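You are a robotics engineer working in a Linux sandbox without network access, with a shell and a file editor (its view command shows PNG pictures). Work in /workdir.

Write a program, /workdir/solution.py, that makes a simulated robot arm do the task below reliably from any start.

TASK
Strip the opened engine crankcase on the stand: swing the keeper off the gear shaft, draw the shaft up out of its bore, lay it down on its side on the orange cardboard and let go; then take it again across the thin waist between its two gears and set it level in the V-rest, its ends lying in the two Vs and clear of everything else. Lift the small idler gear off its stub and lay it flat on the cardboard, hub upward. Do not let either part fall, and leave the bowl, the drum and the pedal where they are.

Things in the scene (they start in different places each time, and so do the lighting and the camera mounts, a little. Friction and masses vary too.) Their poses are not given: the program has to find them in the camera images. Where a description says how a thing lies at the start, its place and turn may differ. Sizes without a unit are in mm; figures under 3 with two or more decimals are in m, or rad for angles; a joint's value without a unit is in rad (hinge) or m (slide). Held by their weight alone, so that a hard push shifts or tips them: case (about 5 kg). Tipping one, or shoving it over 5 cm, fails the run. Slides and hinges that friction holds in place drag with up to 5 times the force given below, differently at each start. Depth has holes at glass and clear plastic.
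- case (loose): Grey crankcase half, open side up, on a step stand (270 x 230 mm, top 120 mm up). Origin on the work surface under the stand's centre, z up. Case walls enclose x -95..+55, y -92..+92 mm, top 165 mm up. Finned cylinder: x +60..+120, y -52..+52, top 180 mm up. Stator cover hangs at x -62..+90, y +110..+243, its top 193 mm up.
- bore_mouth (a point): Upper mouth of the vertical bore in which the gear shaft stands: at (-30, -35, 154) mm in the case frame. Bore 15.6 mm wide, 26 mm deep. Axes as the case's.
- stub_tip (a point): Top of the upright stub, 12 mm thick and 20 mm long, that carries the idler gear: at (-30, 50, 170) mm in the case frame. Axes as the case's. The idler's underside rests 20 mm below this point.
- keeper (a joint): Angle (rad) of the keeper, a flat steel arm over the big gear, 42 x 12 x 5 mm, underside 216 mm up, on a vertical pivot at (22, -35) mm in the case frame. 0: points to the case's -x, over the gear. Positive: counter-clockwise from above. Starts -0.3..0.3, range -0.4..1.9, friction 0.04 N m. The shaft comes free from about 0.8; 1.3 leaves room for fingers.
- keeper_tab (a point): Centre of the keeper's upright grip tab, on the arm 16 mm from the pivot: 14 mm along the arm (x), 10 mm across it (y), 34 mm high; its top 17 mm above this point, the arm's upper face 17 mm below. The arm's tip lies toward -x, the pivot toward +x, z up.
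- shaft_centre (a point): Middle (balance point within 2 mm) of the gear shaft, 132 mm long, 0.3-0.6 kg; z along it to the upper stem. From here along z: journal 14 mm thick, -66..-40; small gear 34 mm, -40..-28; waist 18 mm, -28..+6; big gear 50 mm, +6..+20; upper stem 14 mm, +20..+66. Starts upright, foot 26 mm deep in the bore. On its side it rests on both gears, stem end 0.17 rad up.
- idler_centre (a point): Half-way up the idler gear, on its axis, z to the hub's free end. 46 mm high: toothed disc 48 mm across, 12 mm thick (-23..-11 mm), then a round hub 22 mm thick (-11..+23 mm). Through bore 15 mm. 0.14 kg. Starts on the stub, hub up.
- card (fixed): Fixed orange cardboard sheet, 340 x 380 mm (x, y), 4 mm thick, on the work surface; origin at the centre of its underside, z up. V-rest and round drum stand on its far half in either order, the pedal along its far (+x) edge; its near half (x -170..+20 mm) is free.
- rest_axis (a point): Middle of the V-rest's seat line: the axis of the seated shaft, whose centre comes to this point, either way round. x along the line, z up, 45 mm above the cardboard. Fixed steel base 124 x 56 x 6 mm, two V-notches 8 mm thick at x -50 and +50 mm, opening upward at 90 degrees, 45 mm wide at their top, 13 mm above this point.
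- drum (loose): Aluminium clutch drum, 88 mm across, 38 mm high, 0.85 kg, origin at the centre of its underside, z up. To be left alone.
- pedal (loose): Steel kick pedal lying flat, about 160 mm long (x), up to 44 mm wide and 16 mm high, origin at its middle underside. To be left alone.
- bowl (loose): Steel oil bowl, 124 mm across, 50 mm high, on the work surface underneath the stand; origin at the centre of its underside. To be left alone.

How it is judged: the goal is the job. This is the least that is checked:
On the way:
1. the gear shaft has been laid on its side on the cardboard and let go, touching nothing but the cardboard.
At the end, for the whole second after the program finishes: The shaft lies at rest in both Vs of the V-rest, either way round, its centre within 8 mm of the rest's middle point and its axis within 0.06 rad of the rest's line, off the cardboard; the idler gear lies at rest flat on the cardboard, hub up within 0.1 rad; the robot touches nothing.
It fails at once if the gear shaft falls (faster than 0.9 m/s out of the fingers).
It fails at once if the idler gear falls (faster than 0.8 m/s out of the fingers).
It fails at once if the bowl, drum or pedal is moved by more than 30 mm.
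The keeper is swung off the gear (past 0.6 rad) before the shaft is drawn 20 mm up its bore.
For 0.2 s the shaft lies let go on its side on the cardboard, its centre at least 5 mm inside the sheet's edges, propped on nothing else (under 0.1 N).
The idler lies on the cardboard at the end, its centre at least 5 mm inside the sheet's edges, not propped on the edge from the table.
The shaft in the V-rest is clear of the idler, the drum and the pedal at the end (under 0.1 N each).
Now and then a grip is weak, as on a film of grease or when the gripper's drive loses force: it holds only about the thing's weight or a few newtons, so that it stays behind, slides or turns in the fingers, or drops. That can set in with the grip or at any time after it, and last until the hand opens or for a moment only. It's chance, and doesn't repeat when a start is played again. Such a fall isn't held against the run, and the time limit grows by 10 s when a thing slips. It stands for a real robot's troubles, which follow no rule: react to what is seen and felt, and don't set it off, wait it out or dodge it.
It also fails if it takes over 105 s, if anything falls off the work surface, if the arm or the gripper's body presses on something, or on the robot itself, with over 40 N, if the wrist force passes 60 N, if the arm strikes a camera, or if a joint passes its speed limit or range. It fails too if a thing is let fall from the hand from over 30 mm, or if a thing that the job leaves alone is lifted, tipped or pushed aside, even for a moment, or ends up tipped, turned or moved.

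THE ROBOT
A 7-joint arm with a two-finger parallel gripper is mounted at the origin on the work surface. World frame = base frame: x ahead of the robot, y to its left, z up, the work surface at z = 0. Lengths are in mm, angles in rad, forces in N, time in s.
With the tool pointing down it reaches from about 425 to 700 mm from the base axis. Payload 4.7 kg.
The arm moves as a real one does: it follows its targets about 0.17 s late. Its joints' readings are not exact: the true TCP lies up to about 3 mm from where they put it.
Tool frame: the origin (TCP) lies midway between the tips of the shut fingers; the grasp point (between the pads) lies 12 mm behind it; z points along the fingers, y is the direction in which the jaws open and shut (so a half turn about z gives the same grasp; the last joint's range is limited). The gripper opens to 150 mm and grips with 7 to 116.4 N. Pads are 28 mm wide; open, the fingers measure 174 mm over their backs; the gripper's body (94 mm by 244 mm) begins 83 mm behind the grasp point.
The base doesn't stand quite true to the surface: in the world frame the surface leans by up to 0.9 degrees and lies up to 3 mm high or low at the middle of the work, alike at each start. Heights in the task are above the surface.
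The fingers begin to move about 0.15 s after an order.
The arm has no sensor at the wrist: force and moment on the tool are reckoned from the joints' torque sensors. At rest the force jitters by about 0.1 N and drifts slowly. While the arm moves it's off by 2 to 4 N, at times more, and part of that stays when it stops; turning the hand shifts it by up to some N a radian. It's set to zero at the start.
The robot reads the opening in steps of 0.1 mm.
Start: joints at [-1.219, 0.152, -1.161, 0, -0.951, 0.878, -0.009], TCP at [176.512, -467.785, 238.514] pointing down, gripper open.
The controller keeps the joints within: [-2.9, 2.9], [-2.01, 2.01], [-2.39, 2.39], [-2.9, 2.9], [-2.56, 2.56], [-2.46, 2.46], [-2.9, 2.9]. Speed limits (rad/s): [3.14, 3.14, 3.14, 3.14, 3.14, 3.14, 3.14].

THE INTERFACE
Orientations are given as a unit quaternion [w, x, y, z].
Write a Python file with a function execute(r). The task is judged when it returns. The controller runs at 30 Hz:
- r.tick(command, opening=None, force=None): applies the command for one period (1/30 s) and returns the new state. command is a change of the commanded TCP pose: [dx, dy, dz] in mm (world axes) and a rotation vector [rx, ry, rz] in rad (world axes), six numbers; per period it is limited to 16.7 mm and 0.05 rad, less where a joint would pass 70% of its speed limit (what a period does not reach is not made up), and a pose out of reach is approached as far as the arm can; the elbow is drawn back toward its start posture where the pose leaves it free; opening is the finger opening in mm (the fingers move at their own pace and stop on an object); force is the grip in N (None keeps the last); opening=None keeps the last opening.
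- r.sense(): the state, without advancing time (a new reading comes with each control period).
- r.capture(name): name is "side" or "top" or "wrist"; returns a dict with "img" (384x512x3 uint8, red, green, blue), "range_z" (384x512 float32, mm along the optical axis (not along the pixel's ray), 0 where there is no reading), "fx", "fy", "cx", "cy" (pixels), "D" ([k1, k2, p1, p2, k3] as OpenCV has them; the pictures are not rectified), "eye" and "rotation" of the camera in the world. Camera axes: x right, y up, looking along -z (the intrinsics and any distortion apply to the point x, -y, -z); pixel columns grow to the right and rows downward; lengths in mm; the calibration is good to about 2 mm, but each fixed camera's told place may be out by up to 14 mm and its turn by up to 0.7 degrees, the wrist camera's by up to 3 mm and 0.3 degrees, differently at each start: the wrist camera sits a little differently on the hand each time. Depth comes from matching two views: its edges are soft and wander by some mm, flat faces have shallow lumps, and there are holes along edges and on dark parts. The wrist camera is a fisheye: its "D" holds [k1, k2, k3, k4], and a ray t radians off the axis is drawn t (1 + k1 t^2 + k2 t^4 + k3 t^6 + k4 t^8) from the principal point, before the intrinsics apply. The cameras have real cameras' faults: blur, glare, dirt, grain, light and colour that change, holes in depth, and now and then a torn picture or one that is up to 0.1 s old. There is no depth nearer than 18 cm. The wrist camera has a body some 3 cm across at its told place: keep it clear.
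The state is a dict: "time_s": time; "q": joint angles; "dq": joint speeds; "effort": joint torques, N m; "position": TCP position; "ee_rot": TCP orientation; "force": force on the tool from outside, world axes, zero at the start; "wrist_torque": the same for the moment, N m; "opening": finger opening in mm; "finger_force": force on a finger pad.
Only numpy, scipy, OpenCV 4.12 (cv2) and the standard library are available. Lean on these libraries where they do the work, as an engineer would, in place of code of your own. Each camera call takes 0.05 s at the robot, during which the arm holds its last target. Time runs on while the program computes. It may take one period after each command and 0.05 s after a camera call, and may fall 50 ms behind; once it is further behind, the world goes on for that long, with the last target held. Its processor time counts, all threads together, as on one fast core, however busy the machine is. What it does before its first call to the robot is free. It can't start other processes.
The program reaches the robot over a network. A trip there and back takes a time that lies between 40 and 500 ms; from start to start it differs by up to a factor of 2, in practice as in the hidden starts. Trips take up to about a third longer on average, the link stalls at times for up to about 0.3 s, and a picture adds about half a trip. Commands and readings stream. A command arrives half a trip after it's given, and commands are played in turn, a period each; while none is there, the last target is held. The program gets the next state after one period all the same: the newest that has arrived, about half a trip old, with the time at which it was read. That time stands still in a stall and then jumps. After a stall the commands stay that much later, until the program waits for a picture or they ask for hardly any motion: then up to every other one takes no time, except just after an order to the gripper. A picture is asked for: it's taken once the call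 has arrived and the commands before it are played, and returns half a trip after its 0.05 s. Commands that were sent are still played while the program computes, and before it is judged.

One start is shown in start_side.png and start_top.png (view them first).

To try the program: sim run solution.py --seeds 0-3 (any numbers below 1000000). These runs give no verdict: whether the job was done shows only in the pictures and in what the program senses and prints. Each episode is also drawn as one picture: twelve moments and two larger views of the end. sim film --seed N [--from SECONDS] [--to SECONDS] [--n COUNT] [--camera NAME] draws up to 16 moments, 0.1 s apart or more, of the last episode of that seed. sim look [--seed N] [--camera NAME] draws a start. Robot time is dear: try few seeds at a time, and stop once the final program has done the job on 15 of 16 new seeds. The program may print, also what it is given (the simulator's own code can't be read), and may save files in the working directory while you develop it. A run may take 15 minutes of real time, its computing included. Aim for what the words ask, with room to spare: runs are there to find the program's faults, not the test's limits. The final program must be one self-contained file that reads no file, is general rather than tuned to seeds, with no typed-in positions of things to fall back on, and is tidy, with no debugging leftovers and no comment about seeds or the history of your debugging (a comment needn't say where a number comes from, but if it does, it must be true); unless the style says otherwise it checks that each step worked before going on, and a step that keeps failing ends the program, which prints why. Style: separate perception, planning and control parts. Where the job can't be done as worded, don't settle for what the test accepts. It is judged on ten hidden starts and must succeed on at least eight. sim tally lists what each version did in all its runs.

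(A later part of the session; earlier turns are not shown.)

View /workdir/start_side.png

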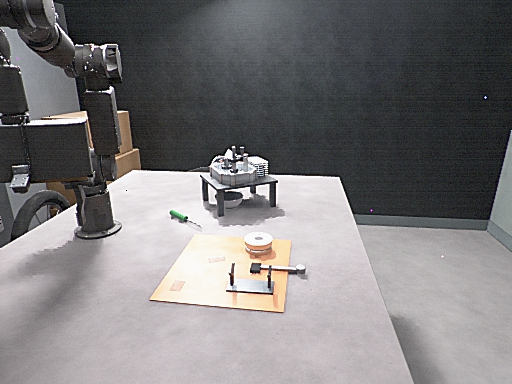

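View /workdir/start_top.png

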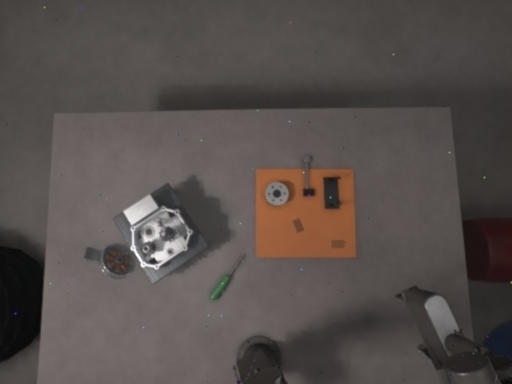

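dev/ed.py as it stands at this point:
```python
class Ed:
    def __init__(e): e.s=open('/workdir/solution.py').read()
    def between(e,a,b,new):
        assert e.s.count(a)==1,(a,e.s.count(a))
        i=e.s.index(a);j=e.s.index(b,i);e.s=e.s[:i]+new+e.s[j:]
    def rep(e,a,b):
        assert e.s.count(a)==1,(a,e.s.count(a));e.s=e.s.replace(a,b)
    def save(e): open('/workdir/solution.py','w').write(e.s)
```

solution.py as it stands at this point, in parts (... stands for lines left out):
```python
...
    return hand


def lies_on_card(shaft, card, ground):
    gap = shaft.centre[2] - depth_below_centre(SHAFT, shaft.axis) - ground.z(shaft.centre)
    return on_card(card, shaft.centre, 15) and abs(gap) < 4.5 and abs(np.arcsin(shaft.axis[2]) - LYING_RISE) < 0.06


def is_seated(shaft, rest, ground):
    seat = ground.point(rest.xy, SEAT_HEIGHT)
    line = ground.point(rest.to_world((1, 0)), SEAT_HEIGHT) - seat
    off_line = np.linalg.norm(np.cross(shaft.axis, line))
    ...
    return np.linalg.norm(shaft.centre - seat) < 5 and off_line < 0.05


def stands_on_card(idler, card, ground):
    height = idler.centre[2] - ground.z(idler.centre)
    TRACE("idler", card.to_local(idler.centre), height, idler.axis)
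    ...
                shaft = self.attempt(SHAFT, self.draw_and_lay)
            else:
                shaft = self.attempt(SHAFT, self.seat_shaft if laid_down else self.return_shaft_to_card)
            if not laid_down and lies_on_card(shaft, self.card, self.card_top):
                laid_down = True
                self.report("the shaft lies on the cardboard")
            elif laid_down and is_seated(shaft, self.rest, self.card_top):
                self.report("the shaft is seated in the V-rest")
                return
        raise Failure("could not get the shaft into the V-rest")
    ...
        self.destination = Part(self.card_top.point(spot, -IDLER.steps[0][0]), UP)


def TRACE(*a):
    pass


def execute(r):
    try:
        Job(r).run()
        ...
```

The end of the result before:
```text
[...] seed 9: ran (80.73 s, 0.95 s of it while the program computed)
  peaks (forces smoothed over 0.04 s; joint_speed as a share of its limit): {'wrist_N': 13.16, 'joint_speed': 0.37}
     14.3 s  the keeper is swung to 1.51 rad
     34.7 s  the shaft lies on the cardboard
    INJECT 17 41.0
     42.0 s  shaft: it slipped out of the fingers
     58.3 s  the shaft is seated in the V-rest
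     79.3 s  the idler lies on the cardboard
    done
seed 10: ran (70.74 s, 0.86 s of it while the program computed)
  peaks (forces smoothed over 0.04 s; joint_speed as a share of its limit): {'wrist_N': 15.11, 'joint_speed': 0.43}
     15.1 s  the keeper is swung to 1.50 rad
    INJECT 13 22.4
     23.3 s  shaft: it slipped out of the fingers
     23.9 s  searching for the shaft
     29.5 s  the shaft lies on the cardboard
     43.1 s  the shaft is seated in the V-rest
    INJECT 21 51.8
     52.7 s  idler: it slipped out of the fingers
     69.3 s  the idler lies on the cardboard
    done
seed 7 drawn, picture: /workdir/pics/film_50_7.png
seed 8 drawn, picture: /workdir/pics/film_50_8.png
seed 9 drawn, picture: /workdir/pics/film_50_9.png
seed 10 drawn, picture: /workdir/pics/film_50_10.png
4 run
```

```bash
cd /workdir && cat > dev/p10.py <<'E'
from ed import Ed
import re
e=Ed()
e.rep('''def lies_on_card(shaft, card, ground):
    gap = shaft.centre[2] - depth_below_centre(SHAFT, shaft.axis) - ground.z(shaft.centre)
    return on_card(card, shaft.centre, 15) and abs(gap) < 4.5 and abs(np.arcsin(shaft.axis[2]) - LYING_RISE) < 0.06
''','''def lies_on_card(shaft, card, ground):
    """Whether the shaft rests on its two gears on the cardboard's free half, where nothing else can prop it."""
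    gap = shaft.centre[2] - depth_below_centre(SHAFT, shaft.axis) - ground.z(shaft.centre)
    ends = np.array([shaft.at(SHAFT.steps[0][0]), shaft.at(SHAFT.steps[-1][1])])
    return (on_card(card, shaft.centre, 30) and np.all(card.to_local(ends)[:, 0] < 0)
            and abs(gap) < 4.5 and abs(np.arcsin(shaft.axis[2]) - LYING_RISE) < 0.06)
''')
e.between('def is_seated(','def stands_on_card','''def seat_error(shaft, rest, ground):
    """Distance of the shaft's centre from the V-rest's middle point, and angle of its axis to the seat line."""
    seat = ground.point(rest.xy, SEAT_HEIGHT)
    line = ground.point(rest.to_world((1, 0)), SEAT_HEIGHT) - seat
    return np.linalg.norm(shaft.centre - seat), np.linalg.norm(np.cross(shaft.axis, line))


''')
e.rep('''            if not laid_down and lies_on_card''','''            distance, angle = seat_error(shaft, self.rest, self.card_top)
            if not laid_down and lies_on_card''')
e.rep('''is_seated(shaft, self.rest, self.card_top):
                self.report("the shaft is seated in the V-rest")''','''distance < 5 and angle < 0.04:
                self.report(f"the shaft is seated in the V-rest, {distance:.1f} mm and {angle:.3f} rad off")''')
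e.save()
open('/workdir/dev/traced.py','w').write(e.s)
e.rep('def TRACE(*a):\n    pass\n\n\n','')
e.s=''.join(l for l in e.s.splitlines(True) if not l.strip().startswith('TRACE('))
e.save()
E
python3 dev/p10.py; grep -n TRACE solution.py; awk 'length>120{print FILENAME": "FNR}' solution.py; cat solution.py | head -480
```

```bash
cd /workdir && tail -n +481 solution.py
```

```text
solution.py: 979
solution.py: 1160
"""Strip the crankcase: keeper aside, gear shaft to the cardboard and on to the V-rest, idler to the cardboard.

Parts of this file: the things' geometry, perception, planning, control, and the job that ties them together.
Lengths are in mm, angles in rad, forces in N, times in s.
"""
from collections import deque
from typing import NamedTuple

import cv2
import numpy as np
from scipy.optimize import least_squares
from scipy.spatial.transform import Rotation

UP = np.array([0.0, 0.0, 1.0])


class Failure(Exception):
    """The job cannot go on."""


class Mishap(Exception):
    """A step went wrong in a way that a fresh look and another try may mend."""


# ======================================================================================================
# Geometry of the things
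# ======================================================================================================

class Shape(NamedTuple):
    """A turned part: cylinders (from, to, radius) along its axis, and the radius of a through bore."""
    name: str
    steps: tuple
    bore: float = -np.inf


SHAFT = Shape("shaft", ((-66, -40, 7), (-40, -28, 17), (-28, 6, 9), (6, 20, 25), (20, 66, 7)))
IDLER = Shape("idler", ((-23, -11, 24), (-11, 23, 11)), bore=7.5)
WAIST_AT, WAIST_THICK, STEM_THICK, HUB_THICK = -11.0, 18.0, 14.0, 22.0
LYING_RISE = 0.172                      # slope of the shaft on its two gears

BORE, STUB, PIVOT = (-30.0, -35.0), (-30.0, 50.0), (22.0, -35.0)    # in the case frame
SHAFT_HEIGHT, IDLER_HEIGHT = 194.0, 173.0                           # of their centres, in the case
KEEPER_TOP, TAB_TOP = 221.0, 255.0
TAB_NEAR, TAB_FAR, TAB_HALF = 9.0, 23.0, 5.0                        # from the pivot along the arm; across it
CARD_HALF, CARD_THICK = np.array([170.0, 190.0]), 4.0
SEAT_HEIGHT = 45.0

GRASP_DEPTH = 12.0                      # grasp point behind the TCP
FINGER_FLANK = -12.8                    # tool x of the fingers' side that faces the wrist camera
FULL_OPENING = 150.0
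SHOULDER, ARM_SPAN, WRIST_BEHIND = np.array([0.0, 0.0, 241.0]), 795.0, 350.0    # wrist: behind the grasp point
START_TCP, START_FACING = np.array([176.512, -467.785, 238.514]), -1.210


class Part(NamedTuple):
    centre: np.ndarray
    axis: np.ndarray

    def at(self, along):
        return self.centre + along * self.axis


class Frame(NamedTuple):
    """A place and turn on the work surface."""
    xy: np.ndarray
    yaw: float

    def to_world(self, local):
        return self.xy + turned(local, self.yaw)

    def to_local(self, xy):
        return turned(np.asarray(xy)[..., :2] - self.xy, -self.yaw)


class Ground(NamedTuple):
    """The plane z = slope . xy + offset."""
    slope: np.ndarray
    offset: float

    def z(self, xy):
        return np.asarray(xy)[..., :2] @ self.slope + self.offset

    def point(self, xy, height):
        return np.array([xy[0], xy[1], self.z(xy) + height])

    def raised(self, height):
        return Ground(self.slope, self.offset + height)


def turned(xy, angle):
    c, s = np.cos(angle), np.sin(angle)
    return np.asarray(xy) @ np.array([[c, s], [-s, c]])


def heading(angle):
    return np.array([np.cos(angle), np.sin(angle), 0.0])


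def azimuth(v):
    return np.arctan2(v[1], v[0])


def wrapped(angle):
    return (angle + np.pi) % (2 * np.pi) - np.pi


def unit(v):
    return v / np.linalg.norm(v)


def rotation_of(wxyz):
    return Rotation.from_quat(wxyz, scalar_first=True)


def depth_below_centre(shape, axis):
    """How far the part's lowest point lies under its centre."""
    side = np.hypot(axis[0], axis[1])
    return max(r * side - z * axis[2] for a, b, r in shape.steps for z in (a, b))


def on_card(card, xy, margin):
    return np.all(np.abs(card.to_local(xy)) < CARD_HALF - margin, axis=-1)


# ======================================================================================================
# Perception
# ======================================================================================================

class View:
    """One picture with its depth, as points in the world."""

    _rays = {}

    def __init__(self, name, shot):
        self.img, self.depth = shot["img"], shot["range_z"]
        self.K = np.array([[shot["fx"], 0, shot["cx"]], [0, shot["fy"], shot["cy"]], [0, 0, 1.0]])
        self.D = np.array(shot["D"], float)
        self.lens = cv2.fisheye if name == "wrist" else cv2
        self.R = rotation_of(shot["rotation"]).as_matrix() * [1, -1, -1]    # OpenCV's camera axes
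        self.eye = np.array(shot["eye"], float)
        self.valid = self.depth > 0
        if name not in self._rays:
            rows, cols = self.depth.shape
            pixels = np.mgrid[:cols, :rows].T.reshape(-1, 1, 2).astype(np.float32)
            flat = self.lens.undistortPoints(pixels, self.K, self.D).reshape(rows, cols, 2)
            self._rays[name] = np.dstack([flat, np.ones((rows, cols), np.float32)])
        self.points = cv2.transform(self._rays[name] * self.depth[..., None], np.c_[self.R, self.eye])
        self.ground = self.height = None

    def shift(self, offset):
        """Correct the camera's place."""
        self.eye = self.eye + offset
        self.points += offset.astype(np.float32)

    def set_ground(self, ground):
        self.ground = ground
        self.height = (self.points[..., 2] - ground.z(self.points)).astype(np.float32)

    def fit_ground(self, region, spread):
        """Take as ground the plane that most points in the region lie on."""
        p = self.points[region & self.valid][::7].astype(float)
        if len(p) < 300:
            raise Mishap("too little of the surface is in view")
        A = np.c_[p[:, :2], np.ones(len(p))]
        plane = np.array([0.0, 0.0, np.median(p[:, 2])])
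        for width in (8, 4, 2, 1, 1):
            near = np.abs(A @ plane - p[:, 2]) < width * spread
            plane = np.linalg.lstsq(A[near], p[near, 2], rcond=None)[0]
        self.set_ground(Ground(plane[:2], plane[2]))

    def between(self, low, high):
        """Evidence for a face at these heights: +1 on it, -1 where one sees past it, 0 where it is hidden."""
        label = np.where(self.height < low, np.float32(-1), self.height < high).astype(np.float32)
        label[~self.valid] = -0.2
        return label

    def from_above(self, image, level, centre, half_cells, cell):
        """The image as drawn on a level plane: a square raster round centre, x along its columns."""
        corner = self.ground.point(np.asarray(centre) - half_cells * cell, level)
        to_ray = self.R.T @ np.column_stack([cell * np.array([1, 0, self.ground.slope[0]]),
                                             cell * np.array([0, 1, self.ground.slope[1]]), corner - self.eye])
        size = (2 * half_cells + 1,) * 2
        maps = self.lens.initUndistortRectifyMap(self.K, self.D, np.eye(3), np.linalg.inv(to_ray), size, cv2.CV_32FC1)
        return cv2.remap(image, *maps, cv2.INTER_LINEAR)

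    def depth_beyond(self, points):
        """For each point, how far behind it the picture's depth lies; NaN without a reading."""
        local = (points - self.eye) @ self.R
        pixels = self.lens.projectPoints(local[:, None], np.zeros(3), np.zeros(3), self.K, self.D)[0]
        seen = cv2.remap(self.depth, pixels.astype(np.float32), None, cv2.INTER_NEAREST).ravel()
        return np.where(seen > 0, seen - local[:, 2], np.nan)


def circle(x, y, radius):
    """Signed distance to an outline."""
    return lambda p: np.hypot(p[..., 0] - x, p[..., 1] - y) - radius


def rectangle(x0, x1, y0, y1):
    return lambda p: np.maximum(np.abs(p[..., 0] - (x0 + x1) / 2) - (x1 - x0) / 2,
                                np.abs(p[..., 1] - (y0 + y1) / 2) - (y1 - y0) / 2)


def either(*outlines):
    return lambda p: np.min([outline(p) for outline in outlines], axis=0)


STAND, CYLINDER = rectangle(-135, 135, -115, 115), rectangle(60, 120, -52, 52)    # outlines in the case frame
SWUNG_KEEPER = rectangle(8, 32, -80, -26)
REST_BASE = rectangle(-62, 62, -28, 28)                                           # outlines in the V-rest's frame
V_PLATES = either(rectangle(-54, -46, -26, 26), rectangle(46, 54, -26, 26))


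def match_outlines(view, layers, guess, yaws, reach, radius, cell, band):
    """The Frame near the guess in which the layers (level, evidence, outline) fit best, and the fit, -1..1.

    Evidence counts within about `band` of each outline; all outlines lie within `radius` of the frame's origin.
    """
    n, m = int((radius + band) / cell) + 1, int(reach / cell)
    grid = (np.mgrid[-n:n + 1, -n:n + 1].T * cell).astype(np.float32)
    rasters = [view.from_above(evidence, level, guess, n + m, cell) for level, evidence, _ in layers]
    scores = np.zeros((len(yaws), 2 * m + 1, 2 * m + 1))
    for k, yaw in enumerate(yaws):
        local = turned(grid, -yaw).astype(np.float32)
        for raster, (_, _, outline) in zip(rasters, layers):
            distance = outline(local) / band
            template = (-np.tanh(3 * distance) * np.exp(-np.minimum(distance ** 2, 20))).astype(np.float32)
            inside = template > 0
            template /= np.where(inside, template[inside].sum(), -template[~inside].sum())
            scores[k] += cv2.matchTemplate(raster, template, cv2.TM_CCORR) / (2 * len(layers))
    best = np.array(np.unravel_index(scores.argmax(), scores.shape))
    peak = best.astype(float)
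    for dim, step in enumerate(np.eye(3, dtype=int)):
        if 0 < best[dim] < scores.shape[dim] - 1:
            before, at, after = (scores[tuple(best + k * step)] for k in (-1, 0, 1))
            peak[dim] += 0.5 * (before - after) / min(before - 2 * at + after, -1e-9)
    return Frame(guess + (peak[[2, 1]] - m) * cell, np.interp(peak[0], np.arange(len(yaws)), yaws)), scores.max()


def required(match, least, what):
    frame, score = match
    if score < least:
        raise Mishap(f"cannot make out the {what} (fit {score:.2f})")
    return frame


def blobs(mask, least):
    """The mask's connected pieces of at least so many pixels, largest first."""
    _, labels, stats, _ = cv2.connectedComponentsWithStats(mask.astype(np.uint8))
    areas = stats[1:, cv2.CC_STAT_AREA]
    return [labels == k + 1 for k in np.argsort(-areas) if areas[k] >= least]


def in_workspace(points):
    reach = np.hypot(points[..., 0], points[..., 1])
    return (reach > 200) & (reach < 900) & (points[..., 0] > 100)


def survey(top):
    """Rough frames of the case, the cardboard and the V-rest in the top camera's picture."""
    top.fit_ground(np.abs(top.points[..., 2]) < 40, 5.0)
    usable = top.valid & in_workspace(top.points)

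    colour = cv2.GaussianBlur(top.img, (3, 3), 0).astype(np.float32)
    table = np.median(colour[usable & (np.abs(top.height) < 8)][::5], axis=0)
    colour /= table
    warmth = (colour[..., 0] - colour[..., 2]) / (colour[..., 0] + colour[..., 2] + 0.1)
    sheets = blobs(usable & (warmth > 0.12) & (np.abs(top.height) < 15), 2500)
    stands = blobs(usable & (top.height > 100) & (top.height < 280), 1500)
    if not sheets or not stands:
        raise Mishap("the cardboard or the case is not in the top picture")

    orange = np.clip(4 * warmth / np.median(warmth[sheets[0]]) - 2, -1, 1)
    middle = np.array(cv2.minAreaRect(top.points[sheets[0]][:, :2].copy())[0])
    card = required(match_outlines(top, [(CARD_THICK, orange, rectangle(-170, 170, -190, 190))], middle,
                                   np.linspace(-0.7, 0.7, 21), 48, 260, 6, 20), 0.4, "cardboard")

    red = colour[..., 0] / np.median(colour[..., 0][sheets[0]])
    dark = np.clip((0.65 - red) * 5, -1, 1)
    rest = required(match_outlines(top, [(10, dark, REST_BASE)], card.to_world((60, 0)),
                                   np.linspace(-1.5, 1.5, 25), 170, 70, 4, 20), 0.3, "V-rest")

    layers = [(120, top.between(90, 280), STAND),
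              (180, top.between(170, 200), CYLINDER),
              (214, top.between(195, 280), circle(*BORE, 25))]
    middle = np.median(top.points[stands[0]][:, :2], axis=0)
    case = required(match_outlines(top, layers, middle, np.linspace(-np.pi, np.pi, 49), 72, 180, 6, 16), 0.3, "case")
    return case, card, rest


def camera_offset(view, tcp, tool):
    """Correction, in tool axes, to the wrist camera's told place, from where it sees the open fingers."""
    p = tool.inv().apply(view.points[view.valid & (view.depth < 240)] - tcp)
    p = p[(np.abs(p[:, 0]) < 25) & (p[:, 2] > -30) & (p[:, 2] < -8)]
    pads = [p[(np.abs(p[:, 1] - side * FULL_OPENING / 2) < 8) & (np.abs(p[:, 0]) < 7), 1] for side in (1, -1)]
    if min(len(pad) for pad in pads) < 20:
        raise Mishap("the wrist camera does not see the fingers")
    left, right = (np.median(pad) for pad in pads)
    flank = p[(p[:, 1] > left + 2.5) & (p[:, 1] < left + 9), 0]
    if len(flank) < 20:
        raise Mishap("the wrist camera does not see the fingers")
    return np.array([FINGER_FLANK - np.median(flank), -(left + right) / 2, 0.0])


def locate_rest(view, rough):
    """The V-rest in a wrist picture whose ground is the cardboard."""
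    layers = [(6, view.between(3, 10), REST_BASE),
              (50, view.between(32, 70), V_PLATES)]
    near, _ = match_outlines(view, layers, rough.xy, rough.yaw + np.linspace(-0.2, 0.2, 9), 50, 70, 2, 6)
    return required(match_outlines(view, layers, near.xy, near.yaw + np.linspace(-0.04, 0.04, 5), 4, 70, 0.8, 3),
                    0.25, "V-rest from close by")


def locate_case(view, rough):
    """The case in a wrist picture whose ground is the work surface."""
    layers = [(120, view.between(105, 126), STAND),
              (180, view.between(173, 188), CYLINDER),
              (214, view.between(204, 218), circle(*BORE, 24)),
              (162, view.between(154, 170), circle(*STUB, 23))]
    near, _ = match_outlines(view, layers, rough.xy, rough.yaw + np.linspace(-0.2, 0.2, 7), 48, 180, 4, 10)
    return required(match_outlines(view, layers, near.xy, near.yaw + np.linspace(-0.04, 0.04, 5), 6, 180, 1.5, 4),
                    0.2, "case from close by")


def keeper_angle(view, case):
    layers = [(TAB_TOP, view.between(TAB_TOP - 10, TAB_TOP + 10), rectangle(-TAB_FAR, -TAB_NEAR, -TAB_HALF, TAB_HALF)),
              (KEEPER_TOP, view.between(KEEPER_TOP - 4, KEEPER_TOP + 6), rectangle(-42, 6, -6, 6))]
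    keeper = required(match_outlines(view, layers, case.to_world(PIVOT), case.yaw + np.arange(-0.5, 2.05, 0.08),
                                     2, 44, 1, 3), 0.35, "keeper")
    return keeper.yaw - case.yaw


def locate_upright(view, shape, guess, reach):
    """A part that stands near the guess, by the outlines of its widest disc and its top; None if it is not there."""
    _, disc_at, disc_radius = max(shape.steps, key=lambda step: step[2])
    _, top_at, top_radius = shape.steps[-1]
    level = guess[2] - view.ground.z(guess)
    disc, top = level + disc_at, level + top_at
    layers = [(disc, view.between(disc - 7, disc + 6), circle(0, 0, disc_radius - 1)),
              (top, view.between(top - 14, top + 8), circle(0, 0, top_radius))]
    frame, score = match_outlines(view, layers, guess[:2], [0.0], reach, disc_radius + 4, 0.7, 3)
    off_axis = np.hypot(view.points[..., 0] - frame.xy[0], view.points[..., 1] - frame.xy[1])
    face = view.valid & (off_axis > top_radius + 3) & (off_axis < disc_radius - 4) & (np.abs(view.height - disc) < 6)
    if score < 0.3 or face.sum() < 60:
        return None
    p = view.points[face].astype(float)
    A = np.c_[p[:, :2] - frame.xy, np.ones(len(p))]
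    a, b, z = least_squares(lambda w: A @ w - p[:, 2], [0, 0, np.median(p[:, 2])], loss="cauchy", f_scale=0.7).x
    axis = np.array([-a, -b, 1.0])
    if np.linalg.norm(axis[:2] + view.ground.slope) < 0.05:     # within the depth's lumps: take it as square
        axis[:2] = -view.ground.slope
    return Part(np.array([*frame.xy, z - disc_at]), unit(axis))


def surface_distance(shape, part, points):
    offset = points - part.centre
    along = offset @ part.axis
    radial = np.sqrt(np.maximum(np.einsum("ij,ij->i", offset, offset) - along ** 2, 0))
    a, b, r = np.array(shape.steps, float).T[:, :, None]
    axial, outward = np.abs(along - (a + b) / 2) - (b - a) / 2, radial - r
    outside = np.hypot(np.maximum(axial, 0), np.maximum(outward, 0))
    return np.maximum((outside + np.minimum(np.maximum(axial, outward), 0)).min(axis=0), shape.bore - radial)


def across(axis):
    """Two unit vectors square to the axis."""
    u = unit(np.cross(axis, np.eye(3)[np.argmin(np.abs(axis))]))
    return np.array([u, np.cross(axis, u)])


def fit_part(shape, guess, points, scales, through=None):
    """Draw the shape onto the points; its axis is held near the point `through`, if one is given."""
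    part = guess
    for scale in scales:
        near = points[np.abs(surface_distance(shape, part, points)) < 4 * scale + 2]
        if len(near) < 40:
            break
        near = near[::len(near) // int(250 + 600 / scale) + 1]
        start, sideways = part, across(part.axis)

        def moved(x):
            return Part(start.centre + x[:3], unit(start.axis + x[3:] @ sideways / 40))

        def residuals(x):
            trial = moved(x)
            misfit = surface_distance(shape, trial, near)
            misfit = scale * np.sign(misfit) * np.sqrt(np.log1p((misfit / scale) ** 2))
            hold = [] if through is None else 2 * np.cross(through - trial.centre, trial.axis)
            return np.r_[misfit, hold]

        part = moved(least_squares(residuals, np.zeros(5), max_nfev=15, xtol=1e-3, ftol=1e-3).x)
    return part


def agreement(view, shape, part):
    """How well the depth bears the pose out: the share of the part's near side that it confirms, less penalties."""
    angles = np.linspace(0, 2 * np.pi, 20, endpoint=False)
    ring = np.c_[np.cos(angles), np.sin(angles)] @ across(part.axis)
    points, normals = [], []
    for a, b, r in shape.steps:
        for along in np.arange(a + 2, b, 3):
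            points.append(part.at(along) + r * ring)
            normals.append(ring)
        for along, sign in ((a, -1), (b, 1)):
            for radius in np.arange(r - 2 - r / 8, max(shape.bore, 2), -3):
                points.append(part.at(along) + radius * ring)
                normals.append(np.tile(sign * part.axis, (len(ring), 1)))
    points, normals = np.vstack(points), np.vstack(normals)
    exposed = surface_distance(shape, part, points + 2 * normals) > 1.5
    squareness = normals @ unit(view.eye - part.centre)
    beyond = view.depth_beyond(points[exposed & (squareness > 0.55)])
    confirmed, empty = np.mean(np.abs(beyond) < 4), np.mean(beyond > 6)
    round_about = view.depth_beyond((points + 8 * normals)[exposed & (np.abs(squareness) < 0.45)])
    buried = np.sum(round_about < -2) / max(np.isfinite(round_about).sum(), 1)
    return confirmed - 2 * empty - 2 * max(buried - 0.6, 0)


def best_fit(view, shape, guesses, points, scales, least=0.5, through=None):
    """The best of the fits from the guesses, or None if the picture bears out none of them."""
    best, best_score = None, least
    for guess in guesses:
        part = fit_part(shape, guess, points, scales, through)
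        score = agreement(view, shape, part)
        if score > best_score:
            best, best_score = part, score
        if best_score > 0.75:
            break
    return best


def guesses_for(shape, points):
    """Poses to start fitting from, for a cluster of points on the part's upper side; the upright one first."""
    middle = points.mean(axis=0)
    highest = np.r_[middle[:2], np.percentile(points[:, 2], 98)]
    standing = [Part(highest - shape.steps[-1][1] * UP, sign * UP) for sign in (1, -1)]
    if shape is SHAFT:
        length = np.linalg.svd(points - middle, full_matrices=False)[2][0]
        return standing + [Part(middle - 12 * UP, sign * length) for sign in (1, -1)]
    return standing + [Part(highest - 27 * UP + 11 * heading(a), unit(heading(a) - 0.35 * UP))
                       for a in np.arange(8) * np.pi / 4]


def locate_part(view, shape, expected):
    """The part, if it is about as expected."""
    if expected.axis[2] > 0.95:
        return locate_upright(view, shape, expected.centre, 14)
    return best_fit(view, shape, [expected], view.points[view.valid & (view.height > 4)].astype(float), (4, 1))


def search_part(view, shape, clusters):
    """The part in any pose, if one of the clusters of points is it."""
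    for cluster in clusters[:3]:
        guesses = guesses_for(shape, cluster)
        part = locate_upright(view, shape, guesses[0].centre, 14)
        if part is None:
            part = best_fit(view, shape, guesses, cluster[::len(cluster) // 1200 + 1], (8, 3, 1))
        if part is not None:
            return locate_part(view, shape, part) or part
    return None


def locate_in_hand(view, expected, grasp_point):
    """The shaft that hangs from the fingers, of which only the lower end is in view."""
    near = view.valid & (np.linalg.norm(view.points - grasp_point, axis=2) < 150) & (view.height > 8)
    guesses = [Part(expected.at(-slid), expected.axis) for slid in (0, 12, 24)]
    return best_fit(view, SHAFT, guesses, view.points[near].astype(float), (3, 1), 0.15, grasp_point)


def clutter_round(view, shape, part):
    """The points near a part that are not its own."""
    points = view.points[view.valid & (np.linalg.norm(view.points - part.centre, axis=2) < 220)].astype(float)
    return points[surface_distance(shape, part, points) > 8]


class Backdrop:
    """Heights of all that stays put, from the first top picture; whatever stands above them is a loose part."""

    CELL, CELLS = 4.0, 500

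    def __init__(self, top, case, rest):
```

```text
        keep = top.valid & (top.height > -20) & (top.height < 280)
        points, height = top.points[keep], top.height[keep]
        for seat, level in ((BORE, 154), (STUB, 150)):    # without the two parts
            height[(circle(*seat, 36)(case.to_local(points)) < 0) & (height > level)] = level
        self.map = np.zeros((self.CELLS, self.CELLS), np.float32)
        np.maximum.at(self.map, self._cells(points), height)
        places = (np.dstack(np.mgrid[:self.CELLS, :self.CELLS]) + 0.5 - self.CELLS / 2) * self.CELL
        self.map[circle(*STUB, 4)(case.to_local(places)) < 0] = 170
        self.map[SWUNG_KEEPER(case.to_local(places)) < 0] = TAB_TOP
        self.map[V_PLATES(rest.to_local(places)) < 2] = 65    # too thin for the top camera's depth
        self.map = cv2.dilate(self.map, np.ones((5, 5), np.uint8))

    def _cells(self, points):
        index = np.clip(points[..., :2] / self.CELL + self.CELLS / 2, 0, self.CELLS - 1).astype(int)
        return index[..., 0], index[..., 1]

    def newcomers(self, view, known, least):
        """Clusters of points that stand where there was nothing and belong to no known (shape, part), largest first."""
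        new = view.valid & in_workspace(view.points) & (view.height < 275)
        new &= view.height > self.map[self._cells(view.points)] + 9
        new &= circle(*START_TCP[:2], 150)(view.points) > 0    # the parked hand smears the depth round it
        for shape, part in known:
            new[new] = surface_distance(shape, part, view.points[new]) > 14
        joined = cv2.morphologyEx(new.astype(np.uint8), cv2.MORPH_CLOSE, np.ones((5, 5), np.uint8))
        clusters = [view.points[blob & new].astype(float) for blob in blobs(joined, least)[:8]]
        return [cluster for cluster in clusters if np.ptp(cluster[:, :2], axis=0).max() < 190]


# ======================================================================================================
# Planning
# ======================================================================================================

class Hand(NamedTuple):
    """A pose of the hand with its jaws level.

    point: the grasp point; facing: the azimuth of the hand's camera side; lean: its tilt toward that side.
    """
    point: np.ndarray
    facing: float
    lean: float = 0.0

    @property
    def rotation(self):
        return Rotation.from_euler("ZY", [self.facing, self.lean + np.pi])

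    @property
    def tcp(self):
        return self.point + self.rotation.apply([0, 0, GRASP_DEPTH])

    def moved(self, offset):
        return self._replace(point=self.point + offset)

    def at_height(self, z):
        return self._replace(point=np.r_[self.point[:2], z])

    def backed(self, distance):
        return self.moved(self.rotation.apply([0, 0, -distance]))


class Hold(NamedTuple):
    """How a part sits in the hand: its centre in tool axes, and its slant less the hand's lean."""
    centre: np.ndarray
    twist: float

    @classmethod
    def of(cls, hand, part):
        centre = hand.rotation.inv().apply(part.centre - hand.point) * [1, 0, 1]    # the jaws centre it
        return cls(centre, slant(part.axis, hand.facing) - hand.lean)

    def part(self, hand):
        return Part(hand.point + hand.rotation.apply(self.centre), slanted(self.twist + hand.lean, hand.facing))

    def hand(self, centre, part_slant, facing):
        hand = Hand(centre, facing, part_slant - self.twist)
        return hand.moved(-hand.rotation.apply(self.centre))


class Grasp(NamedTuple):
    hand: Hand
    opening: float      # of the fingers as they come in
    width: float        # of the part between them


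CAMERA_AT = np.array([81.0, 22.0, 191.0])   # wrist camera from the grasp point: ahead, to the left, up
VIEW_AHEAD = 0.06                            # slope, from straight down, of the middle of its free view
STEM_GRIP_AT, STEM_LEAN = 46.0, 0.75         # leaning at the grip halves the tilt needed to lay the shaft down
HUB_GRIP_AT = 11.0
KEEPER_CLEAR, KEEPER_GOAL = 1.2, 1.5
CLEAR_OF_CARD = 100.0                        # grasp point's height for passing over the things on the cardboard
CASE_BLOCKS = ((STAND, 120), (rectangle(-95, 120, -92, 92), 196),
               (rectangle(-62, 90, 110, 243), 193), (rectangle(-55, 35, -80, -10), 260))
PARKED = Hand(START_TCP + 80 * UP, START_FACING)     # out of the top camera's way
SIDEWAYS = 1.7                               # facing, from straight out, that leaves the arm free to lean both ways


def slant(axis, facing):
    """Angle of the axis from the vertical toward the facing."""
    return np.arctan2(axis @ heading(facing), axis[2])


def slanted(angle, facing):
    return np.sin(angle) * heading(facing) + np.cos(angle) * UP


def facing_along(line, place, present):
    """Of the two facings along a line, the one nearer to the present facing that the last joint can reach."""
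    out = azimuth(place)
    options = [out + wrapped(line + half_turn - out) for half_turn in (0, np.pi)]
    return min((f for f in options if abs(f - out) < 2.1), key=lambda f: abs(f - present))


def look_pose(target, facing, distance):
    """The hand, pointing down, with the target amid the part of the wrist picture that the gripper leaves free."""
    eye = target + distance * (UP - VIEW_AHEAD * heading(facing))
    return Hand(eye - np.r_[turned(CAMERA_AT[:2], facing), CAMERA_AT[2]], facing)


def tab_grasp(case, ground, angle):
    arm = case.yaw + angle
    return Hand(ground.point(case.to_world(PIVOT) + turned((-(TAB_NEAR + TAB_FAR) / 2, 0), arm), TAB_TOP - 10), arm)


def stem_grasps(shaft):
    facing = azimuth(shaft.centre) + SIDEWAYS
    hand = Hand(shaft.at(STEM_GRIP_AT), facing, STEM_LEAN + min(slant(shaft.axis, facing), 0.2))
    return [Grasp(hand, 40.0, STEM_THICK)]


def waist_grasps(shaft, present_facing):
    """Square to the shaft; at the widest opening the fingers pass both gears whatever the error along it."""
    facing = facing_along(azimuth(shaft.axis), shaft.centre, present_facing)
    tilt = slant(shaft.axis, facing)
    hand = Hand(shaft.at(WAIST_AT), facing, tilt - np.copysign(np.pi / 2, tilt)).backed(1.0)
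    return [Grasp(hand, opening, WAIST_THICK) for opening in (60.0, 42.0, 28.0)]


def hub_grasps(idler, present_facing):
    """From straight above if the hub is up; if the idler lies on its side, leaning in from the hub's end."""
    hub = idler.at(HUB_GRIP_AT)
    if idler.axis[2] > 0.95:
        facings = [facing_along(present_facing + turn, hub, present_facing) for turn in np.arange(4) * np.pi / 4]
        return [Grasp(Hand(hub, facing), opening, HUB_THICK) for opening in (44.0, 32.0) for facing in facings]
    facing = facing_along(azimuth(idler.axis), hub, present_facing)
    hands = [Hand(hub, facing, np.clip(slant(idler.axis, facing), -most, most)).backed(6.0) for most in (0.6, 0.3, 0.0)]
    return [Grasp(hand, opening, HUB_THICK) for hand in hands for opening in (40.0, 29.0)]


def roomiest(grasps, clutter):
    """The first grasp that comes in clear of the clutter's points, or else the least obstructed."""
    def obstruction(grasp):
        x, y, z = grasp.hand.rotation.inv().apply(clutter - grasp.hand.point).T
        beside = np.abs(y) - grasp.opening / 2
        fingers = (np.abs(x) < 16) & (beside > -2) & (beside < 15) & (z < GRASP_DEPTH)
        body = (np.abs(x) < 50) & (np.abs(y) < 125) & (z < -80)
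        return max(np.sum(fingers | body), 40)    # a few stray points do not count
    return min(grasps, key=obstruction)


def free_spot(card):
    """A spot on the cardboard's free half, as far out as it takes to be in easy reach."""
    spots = [card.to_world((x, 0)) for x in (-90, -75, -60)]
    return next((spot for spot in spots if np.linalg.norm(spot) > 450), spots[-1])


def resting(shape, hold, xy, ground, part_slant, facing):
    """The hand that has the part's centre over xy and its lowest point on the ground."""
    height = depth_below_centre(shape, slanted(part_slant, facing))
    return hold.hand(ground.point(xy, height), part_slant, facing)


def tip_over(hold, foot, ground, facing):
    """Path that tips the upright shaft onto its side about its foot, so that it never has far to fall."""
    def path(u):
        tilt = -u * (np.pi / 2 - LYING_RISE)
        xy = foot - SHAFT.steps[0][0] * slanted(tilt, facing)[:2]
        return resting(SHAFT, hold, xy, ground, tilt, facing)
    return path


def sweep(start, goal):
    """Path between two poses that swings round the base rather than cutting toward it."""
    a, b = (np.array([np.hypot(*h.point[:2]), azimuth(h.point), h.point[2], h.facing, h.lean]) for h in (start, goal))

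    def path(u):
        radius, angle, z, facing, lean = a + u * (b - a)
        return Hand(radius * heading(angle) + z * UP, facing, lean)
    return path


def safe_height(case, ground, points, opening):
    """The least z of the grasp point at which fingers and gripper body clear everything at these places."""
    local = case.to_local(points)
    heights = [np.where(outline(local) < opening / 2 + 40, top + 30, np.where(outline(local) < 150, top - 60, 0))
               for outline, top in CASE_BLOCKS]
    return ground.z(points) + np.maximum(np.max(heights, axis=0), CLEAR_OF_CARD)


def crossing(start, goal, floor):
    """Poses above the start and above the goal between which the hand stays over floor(points)."""
    path, shares = sweep(start, goal), np.linspace(0, 1, 25)
    needed = floor(np.array([path(u).point for u in shares]))
    ends = np.maximum([start.point[2], goal.point[2]], needed[[0, -1]])
    while np.any(np.interp(shares, (0, 1), ends) < needed - 5):
        ends[ends.argmin()] += 5
    return within_reach(start.at_height(ends[0])), within_reach(goal.at_height(ends[1]))


def within_reach(hand):
    """The pose, drawn in toward the base if the arm would have to stretch straight for it."""
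    for _ in range(30):
        if np.linalg.norm(hand.backed(WRIST_BEHIND).point - SHOULDER) > ARM_SPAN:
            hand = hand.moved(-5 * heading(azimuth(hand.point)))
        else:
            break
    return hand


def lies_on_card(shaft, card, ground):
    """Whether the shaft rests on its two gears on the cardboard's free half, where nothing else can prop it."""
    gap = shaft.centre[2] - depth_below_centre(SHAFT, shaft.axis) - ground.z(shaft.centre)
    ends = np.array([shaft.at(SHAFT.steps[0][0]), shaft.at(SHAFT.steps[-1][1])])
    return (on_card(card, shaft.centre, 30) and np.all(card.to_local(ends)[:, 0] < 0)
            and abs(gap) < 4.5 and abs(np.arcsin(shaft.axis[2]) - LYING_RISE) < 0.06)


def seat_error(shaft, rest, ground):
    """Distance of the shaft's centre from the V-rest's middle point, and angle of its axis to the seat line."""
    seat = ground.point(rest.xy, SEAT_HEIGHT)
    line = ground.point(rest.to_world((1, 0)), SEAT_HEIGHT) - seat
    return np.linalg.norm(shaft.centre - seat), np.linalg.norm(np.cross(shaft.axis, line))


def stands_on_card(idler, card, ground):
    height = idler.centre[2] - ground.z(idler.centre)
    return on_card(card, idler.centre, 30) and abs(height + IDLER.steps[0][0]) < 4 and idler.axis[2] > np.cos(0.08)


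# ======================================================================================================
# Control
# ======================================================================================================

class Pace(NamedTuple):
    speed: float
    acceleration: float
    turn_rate: float


FREE, LADEN, NEAR, GENTLE = Pace(440, 1200, 1.35), Pace(320, 700, 1.0), Pace(110, 400, 0.9), Pace(45, 200, 0.75)


class Arm:
    """Streams smooth moves to the robot and watches the force and the grip on the way."""

    PERIOD = 1 / 30
    BUMP, TOUCH = 20.0, 5.0
    CREEP = 6.5

    def __init__(self, robot):
        self.robot = robot
        self.state = robot.sense()
        self.target = Hand(START_TCP + GRASP_DEPTH * UP, START_FACING)
        self.forces = deque([self.state["force"]], maxlen=5)
        self.calm = self.force          # the force before the latest move
        self.grip = None                # opening and finger force of the grip being watched
        self.grip_wavered = False

    @property
    def time(self):
        return self.state["time_s"]

    @property
    def lag(self):
        return self.target.tcp - self.state["position"]

    @property
    def force(self):
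        """The force on the tool, without the brief spikes that jerks of the arm put into the reading."""
        return np.median(self.forces, axis=0)

    def _tick(self, hand=None, **gripper):
        command = np.zeros(6)
        if hand is not None:
            command = np.r_[hand.tcp - self.target.tcp, (hand.rotation * self.target.rotation.inv()).as_rotvec()]
            self.target = hand
        self.state = self.robot.tick(command, **gripper)
        self.forces.append(self.state["force"])
        if self.grip is not None:
            opening, force = self.grip
            self.grip_wavered |= abs(self.state["opening"] - opening) > 0.5 or not self.grips_with(force)
            if self.state["opening"] < opening - 6:
                self.grip = None
                raise Mishap("it slipped out of the fingers")

    def pause(self, seconds):
        for _ in range(round(seconds / self.PERIOD)):
            self._tick()

    def follow(self, path, pace, guarded=False):
        """Run along path(0..1). A guarded move gives way and ends in a Mishap when the hand meets something."""
        poses = [path(u) for u in np.linspace(0, 1, 5)]
        length = sum(np.linalg.norm(b.tcp - a.tcp) for a, b in zip(poses, poses[1:]))
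        turn = np.hypot(poses[-1].facing - poses[0].facing, poses[-1].lean - poses[0].lean)
        cruise = max(length / pace.speed, turn / pace.turn_rate)
        if cruise < 1e-4:
            return
        ramp = max(np.pi / 2 * length / cruise / pace.acceleration, 0.6 * turn / cruise, 0.2)
        if ramp > cruise:
            cruise = ramp = max(np.sqrt(ramp * cruise), 0.15)
        bell = np.sin(np.linspace(0, np.pi, int(ramp / self.PERIOD) + 3)[1:-1])
        progress = np.cumsum(np.convolve(np.ones(int(cruise / self.PERIOD) + 1), bell))
        self.calm = self.force
        for u in progress / progress[-1]:
            self._tick(path(u))
            if guarded:
                self._guard(self.BUMP)

    def _guard(self, limit):
        if np.linalg.norm(self.force - self.calm) > limit:
            self.give_way()
            raise Mishap("the hand met something")

    def move(self, goal, pace=FREE, guarded=False):
        self.follow(sweep(self.target, goal), pace, guarded)

    def give_way(self):
        """Take the target back to where the hand is."""
        self.move(self.target.moved(-self.lag), FREE)

    def settle(self, tolerance=0.8):
        """Wait until the hand is at its target. If the arm has come to rest short of it, make up the difference."""
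        for _ in range(3):
            start = self.time
            while np.linalg.norm(self.lag) > tolerance and self.time < start + 1.6:
< truncated lines 334-404 >
...  # corrections to the cameras' told places
        self.keeper = None                          # its angle, while known
        self.parts = {}                             # Shape: the Part as last seen
        self.view = None                            # the wrist picture in which a part was last seen
        self.destination = None                     # where the part in the hand is to lie

    def run(self):
        self.retried("survey the bench", self.survey_bench)
        self.retried("find the V-rest", self.inspect_rest)
        self.retried("find the case", self.inspect_case)
        self.retried("swing the keeper", self.swing_keeper)
        self.transfer_shaft()
        self.transfer_idler()

    def report(self, text):
        print(f"{self.arm.time:5.1f} s  {text}")

    def retried(self, what, step):
        for _ in range(self.TRIES):
            try:
                return step()
            except Mishap as mishap:
                self.report(f"{what}: {mishap}")
        raise Failure(f"could not {what}")

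    # ---- getting about and looking ----

    def floor(self, points):
        return safe_height(self.case, self.card_top, points, self.arm.state["opening"])

    def travel_over(self, goal, pace=FREE, hanging=0.0):
        """Go to the goal or above it, high enough all the way for the hand and what hangs from it."""
        rise, arrive = crossing(self.arm.target, goal, lambda points: self.floor(points) + hanging)
        if rise.point[2] > self.arm.target.point[2] + 6:
            self.arm.move(rise, pace)
        self.arm.move(arrive, pace)

    def travel(self, goal, pace=FREE, hanging=0.0):
        self.travel_over(goal, pace, hanging)
        self.arm.move(goal, pace)

    def wrist_view(self):
        self.arm.pause(0.35)
        view = self.arm.picture("wrist")
        view.shift(self.arm.target.rotation.apply(self.camera_fix))
        view.set_ground(self.card_top)
        return view

    def look_at(self, target, facing):
        """A wrist picture from above the target, with the height of the ground there measured anew."""
        pose = look_pose(target, facing, 220.0)
        self.travel(within_reach(pose.at_height(max(pose.point[2], self.floor(pose.point)))))
        view = self.wrist_view()
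        if on_card(self.card, target, 0):
            bare = on_card(self.card, view.points, 25)
        else:
            view.set_ground(self.card_top.raised(-CARD_THICK))
            bare = ~on_card(self.card, view.points, -25)
        bare &= view.valid & (np.abs(view.height) < 12)
        if bare.sum() > 500:
            view.set_ground(view.ground.raised(np.median(view.height[bare])))
        return view

    def survey_bench(self):
        self.top = self.arm.picture("top")
        self.case, self.card, self.rest = survey(self.top)
        self.card_top = self.top.ground.raised(CARD_THICK)

    def measure_rest(self):
        view = self.arm.picture("wrist")
        tool = rotation_of(self.arm.state["ee_rot"])
        fix = camera_offset(view, self.arm.state["position"], tool)
        view.shift(tool.apply(fix))
        view.fit_ground(on_card(self.card, view.points, 35) & (np.abs(view.points[..., 2]) < 30), 1.2)
        return locate_rest(view, self.rest), view.ground, fix

    def inspect_rest(self):
        """Fix the V-rest, the cardboard's plane and the errors of both cameras from two close pictures that agree."""
        self.travel_over(look_pose(self.card_top.point(self.rest.xy, 0), self.rest.yaw, 310.0))
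        self.arm.pause(0.45)
        (first, _, first_fix), (rest, ground, fix) = self.measure_rest(), self.measure_rest()
        if np.linalg.norm(rest.xy - first.xy) > 2.5 or abs(rest.yaw - first.yaw) > 0.03:
            raise Mishap("two pictures of it disagree")
        self.camera_fix, self.top_fix = (first_fix + fix) / 2, np.r_[rest.xy - self.rest.xy, 0.0]
        self.rest, self.card_top = rest, ground
        self.case, self.card = (Frame(frame.xy + self.top_fix[:2], frame.yaw) for frame in (self.case, self.card))
        self.top.shift(self.top_fix)

    def inspect_case(self):
        self.arm.order_fingers(30.0)
        view = self.look_at(self.card_top.point(self.case.to_world((0, -20)), TAB_TOP), self.case.yaw)
        self.case, self.table = locate_case(view, self.case), view.ground
        self.keeper = keeper_angle(view, self.case)

    def find(self, shape, expected):
        """The part's pose: sought where it is expected, if anywhere, then wherever the top camera sees something new."""
        part = None if expected is None else self.inspect_part(shape, expected)
        if part is not None:
            return part
        self.report(f"searching for the {shape.name}")
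        for _ in range(2):
            self.travel_over(PARKED)
            self.arm.pause(0.2)
            top = self.arm.picture("top")
            top.shift(self.top_fix)
            top.set_ground(self.top.ground)
            for cluster in self.newcomers(top, shape, 20)[:2] + [None]:
                place = self.parts[shape].centre if cluster is None else np.median(cluster, axis=0) - 10 * UP
                part = self.inspect_part(shape, Part(place, heading(azimuth(place))))
                if part is not None:
                    return part
        raise Failure(f"the {shape.name} is lost")

    def newcomers(self, view, shape, least):
        others = [(other, part) for other, part in self.parts.items() if other is not shape]
        return Backdrop(self.top, self.case, self.rest).newcomers(view, others, least)

    def inspect_part(self, shape, expected):
        """The part's pose if it shows from above the expected place, else None."""
        found, misses = None, 0
        for _ in range(3):
            upright = expected.axis[2] > 0.9
            top = expected.centre + (shape.steps[-1][1] if upright else 25) * UP
            present = self.arm.target.facing
            view = self.look_at(top, facing_along(present if upright else azimuth(expected.axis), top, present))
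            part = locate_part(view, shape, expected) or search_part(view, shape, self.newcomers(view, shape, 200))
            if part is None:
                misses += 1
                if misses == 2:
                    break
                continue
            found = self.parts[shape] = part
            self.view = view
            if np.linalg.norm(part.centre - expected.centre) < 30:    # else look again, from straight above it
                break
            expected = part
        return found

    # ---- handling ----

    def take_hold(self, grasp, force):
        """Come in along the fingers and close them; check by their opening and force what they hold, and how."""
        self.arm.order_fingers(grasp.opening)
        self.travel(grasp.hand.backed(45.0))
        self.arm.settle(2.5)
        self.arm.move(grasp.hand, NEAR, guarded=True)
        self.arm.settle()
        for _ in range(3):
            width = self.arm.close(force)
            if abs(width - grasp.width) > 3:
                raise Mishap(f"the fingers closed to {width:.1f} mm instead of {grasp.width:.0f}")
            if self.arm.grips_with(force):
                self.arm.watch_grip(force)
                return
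            self.report("the grip is weak: taking hold again")
            self.arm.open_to(min(grasp.width + 12, grasp.opening))
        raise Mishap("the grip stays weak")

    def pick(self, shape, part, grasps, force, lift):
        """Take the part by the roomiest of the grasps, lift it gently out of its seat, and return the Hold."""
        grasp = roomiest(grasps, clutter_round(self.view, shape, part))
        self.take_hold(grasp, force)
        self.arm.move(grasp.hand.moved(lift * UP), GENTLE, guarded=True)
        return Hold.of(grasp.hand, part)

    def set_down(self, final, hover):
        """From above the final pose, lower the part until it bears, and let go."""
        if self.arm.target.point[2] > final.point[2] + 90:
            self.arm.move(final.moved(40 * UP), LADEN)
        self.arm.move(final.moved(hover * UP), NEAR, guarded=True)
        self.arm.settle()
        self.arm.touch_down(hover + 7)
        self.arm.open_to(44.0)
        self.arm.move(self.arm.target.moved(45 * UP), NEAR)

    def carry(self, hold, final, hanging):
        self.destination = hold.part(final)
        self.travel_over(final, LADEN, hanging)
        self.set_down(final, hover=20.0 if self.arm.grip_wavered else 6.0)    # a part that slid hangs lower

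    def attempt(self, shape, move):
        """Make one move with the part, whatever comes of it, and return the pose in which it is seen afterwards."""
        expected = origin = self.destination = self.parts[shape]
        try:
            move(origin)
            expected = self.destination
        except Mishap as mishap:
            self.report(f"{shape.name}: {mishap}")
            here = self.arm.state["position"][:2]
            nearby = [part for part in (origin, self.destination) if np.linalg.norm(part.centre[:2] - here) < 90]
            expected = nearby[0] if nearby else None
            self.arm.open_to(max(44.0, self.arm.state["opening"] + 6))
        return self.find(shape, expected)

    # ---- keeper ----

    def swing_keeper(self):
        """Turn the keeper aside by its tab, see that it is clear, and locate the two parts."""
        if self.keeper is not None and self.keeper < KEEPER_CLEAR:
            start, self.keeper = self.keeper, None
            try:
                self.take_hold(Grasp(tab_grasp(self.case, self.table, start), 30.0, 2 * TAB_HALF), self.TAB_FORCE)
                self.arm.follow(lambda u: tab_grasp(self.case, self.table, start + u * (KEEPER_GOAL - start)),
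                                Pace(45, 200, 1.0), guarded=True)
                self.arm.pause(0.15)
            finally:
                self.arm.open_to(30.0)
        stem_and_tab = self.table.point(self.case.to_world((-12, -43)), TAB_TOP)
        self.view = self.look_at(stem_and_tab, azimuth(stem_and_tab) + SIDEWAYS)
        self.case = locate_case(self.view, self.case)
        self.keeper = keeper_angle(self.view, self.case)
        if self.keeper < KEEPER_CLEAR:
            raise Mishap(f"it stands at {self.keeper:.2f} rad")
        shaft = locate_upright(self.view, SHAFT, self.table.point(self.case.to_world(BORE), SHAFT_HEIGHT), 8)
        if shaft is None:
            raise Mishap("cannot make out the shaft")
        self.parts = {SHAFT: shaft, IDLER: Part(self.table.point(self.case.to_world(STUB), IDLER_HEIGHT), UP)}
        self.report(f"the keeper is swung to {self.keeper:.2f} rad")

    # ---- shaft ----

    def transfer_shaft(self):
        laid_down = False
        for _ in range(2 + self.TRIES):
            shaft = self.parts[SHAFT]
            if shaft.axis[2] < -0.75:
                raise Failure("the shaft stands on its head")
            if shaft.axis[2] > 0.75:
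                shaft = self.attempt(SHAFT, self.draw_and_lay)
            else:
                shaft = self.attempt(SHAFT, self.seat_shaft if laid_down else self.return_shaft_to_card)
            distance, angle = seat_error(shaft, self.rest, self.card_top)
            if not laid_down and lies_on_card(shaft, self.card, self.card_top):
                laid_down = True
                self.report("the shaft lies on the cardboard")
            elif laid_down and distance < 5 and angle < 0.04:
                self.report(f"the shaft is seated in the V-rest, {distance:.1f} mm and {angle:.3f} rad off")
                return
        raise Failure("could not get the shaft into the V-rest")

    def measured_hold(self, hold):
        """How the shaft, held by its stem, really sits in the fingers; as planned, if the pictures do not tell."""
        for _ in range(2):
            hand = self.arm.target
            shaft = locate_in_hand(self.wrist_view(), hold.part(hand), hand.point)
            if shaft is not None:
                return Hold.of(hand, shaft)
        self.report("cannot make out the shaft in the hand")
        return hold

    def draw_and_lay(self, shaft):
        hold = self.pick(SHAFT, shaft, stem_grasps(shaft), self.SHAFT_FORCE, lift=32.0)
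        foot = free_spot(self.card)
        facing = azimuth(foot) + SIDEWAYS
        self.destination = hold.part(tip_over(hold, foot, self.card_top, facing)(1.0))
        self.travel(resting(SHAFT, hold, foot, self.card_top, 0.0, facing).moved(45 * UP), LADEN, hanging=100.0)
        path = tip_over(self.measured_hold(hold), foot, self.card_top, facing)
        self.arm.move(path(0.0).moved(7 * UP), NEAR, guarded=True)
        self.arm.follow(lambda u: path(u).moved(7 * UP), Pace(150, 400, 0.55), guarded=True)
        self.set_down(path(1.0), hover=3.5)

    def take_by_waist(self, shaft):
        """The Hold, and +1 or -1 as the stem points to the hand's camera side or away from it."""
        hold = self.pick(SHAFT, shaft, waist_grasps(shaft, self.arm.target.facing), self.SHAFT_FORCE, lift=12.0)
        return hold, np.sign(hold.twist)

    def seat_shaft(self, shaft):
        hold, side = self.take_by_waist(shaft)
        facing = facing_along(self.rest.yaw, self.rest.xy, azimuth(self.rest.xy))
        level = side * np.pi / 2 - self.card_top.slope @ heading(facing)[:2]
        self.carry(hold, hold.hand(self.card_top.point(self.rest.xy, SEAT_HEIGHT), level, facing), hanging=15.0)

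    def return_shaft_to_card(self, shaft):
        hold, side = self.take_by_waist(shaft)
        spot = free_spot(self.card)
        facing = facing_along(self.card.yaw + np.pi / 2, spot, self.arm.target.facing)
        self.carry(hold, resting(SHAFT, hold, spot, self.card_top, side * (np.pi / 2 - LYING_RISE), facing), hanging=50.0)

    # ---- idler ----

    def transfer_idler(self):
        idler = self.find(IDLER, self.parts[IDLER])
        for _ in range(self.TRIES):
            if idler.axis[2] < -0.75:
                raise Failure("the idler lies hub down")
            idler = self.attempt(IDLER, self.lay_idler)
            if stands_on_card(idler, self.card, self.card_top):
                self.report("the idler lies on the cardboard")
                return
        raise Failure("could not lay the idler on the cardboard")

    def lay_idler(self, idler):
        """Carry the idler to the cardboard. One that lay on its side is turned up far enough to settle flat."""
        hold = self.pick(IDLER, idler, hub_grasps(idler, self.arm.target.facing), self.IDLER_FORCE, lift=24.0)
        spot = free_spot(self.card)
        tilt = hold.twist - np.clip(hold.twist, -0.9, 0.9)
        self.carry(hold, resting(IDLER, hold, spot, self.card_top, tilt, azimuth(spot)), hanging=22.0)
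        self.destination = Part(self.card_top.point(spot, -IDLER.steps[0][0]), UP)


def execute(r):
    try:
        Job(r).run()
        print("done")
    except (Failure, Mishap) as failure:
        print(f"stopped: {failure}")
```

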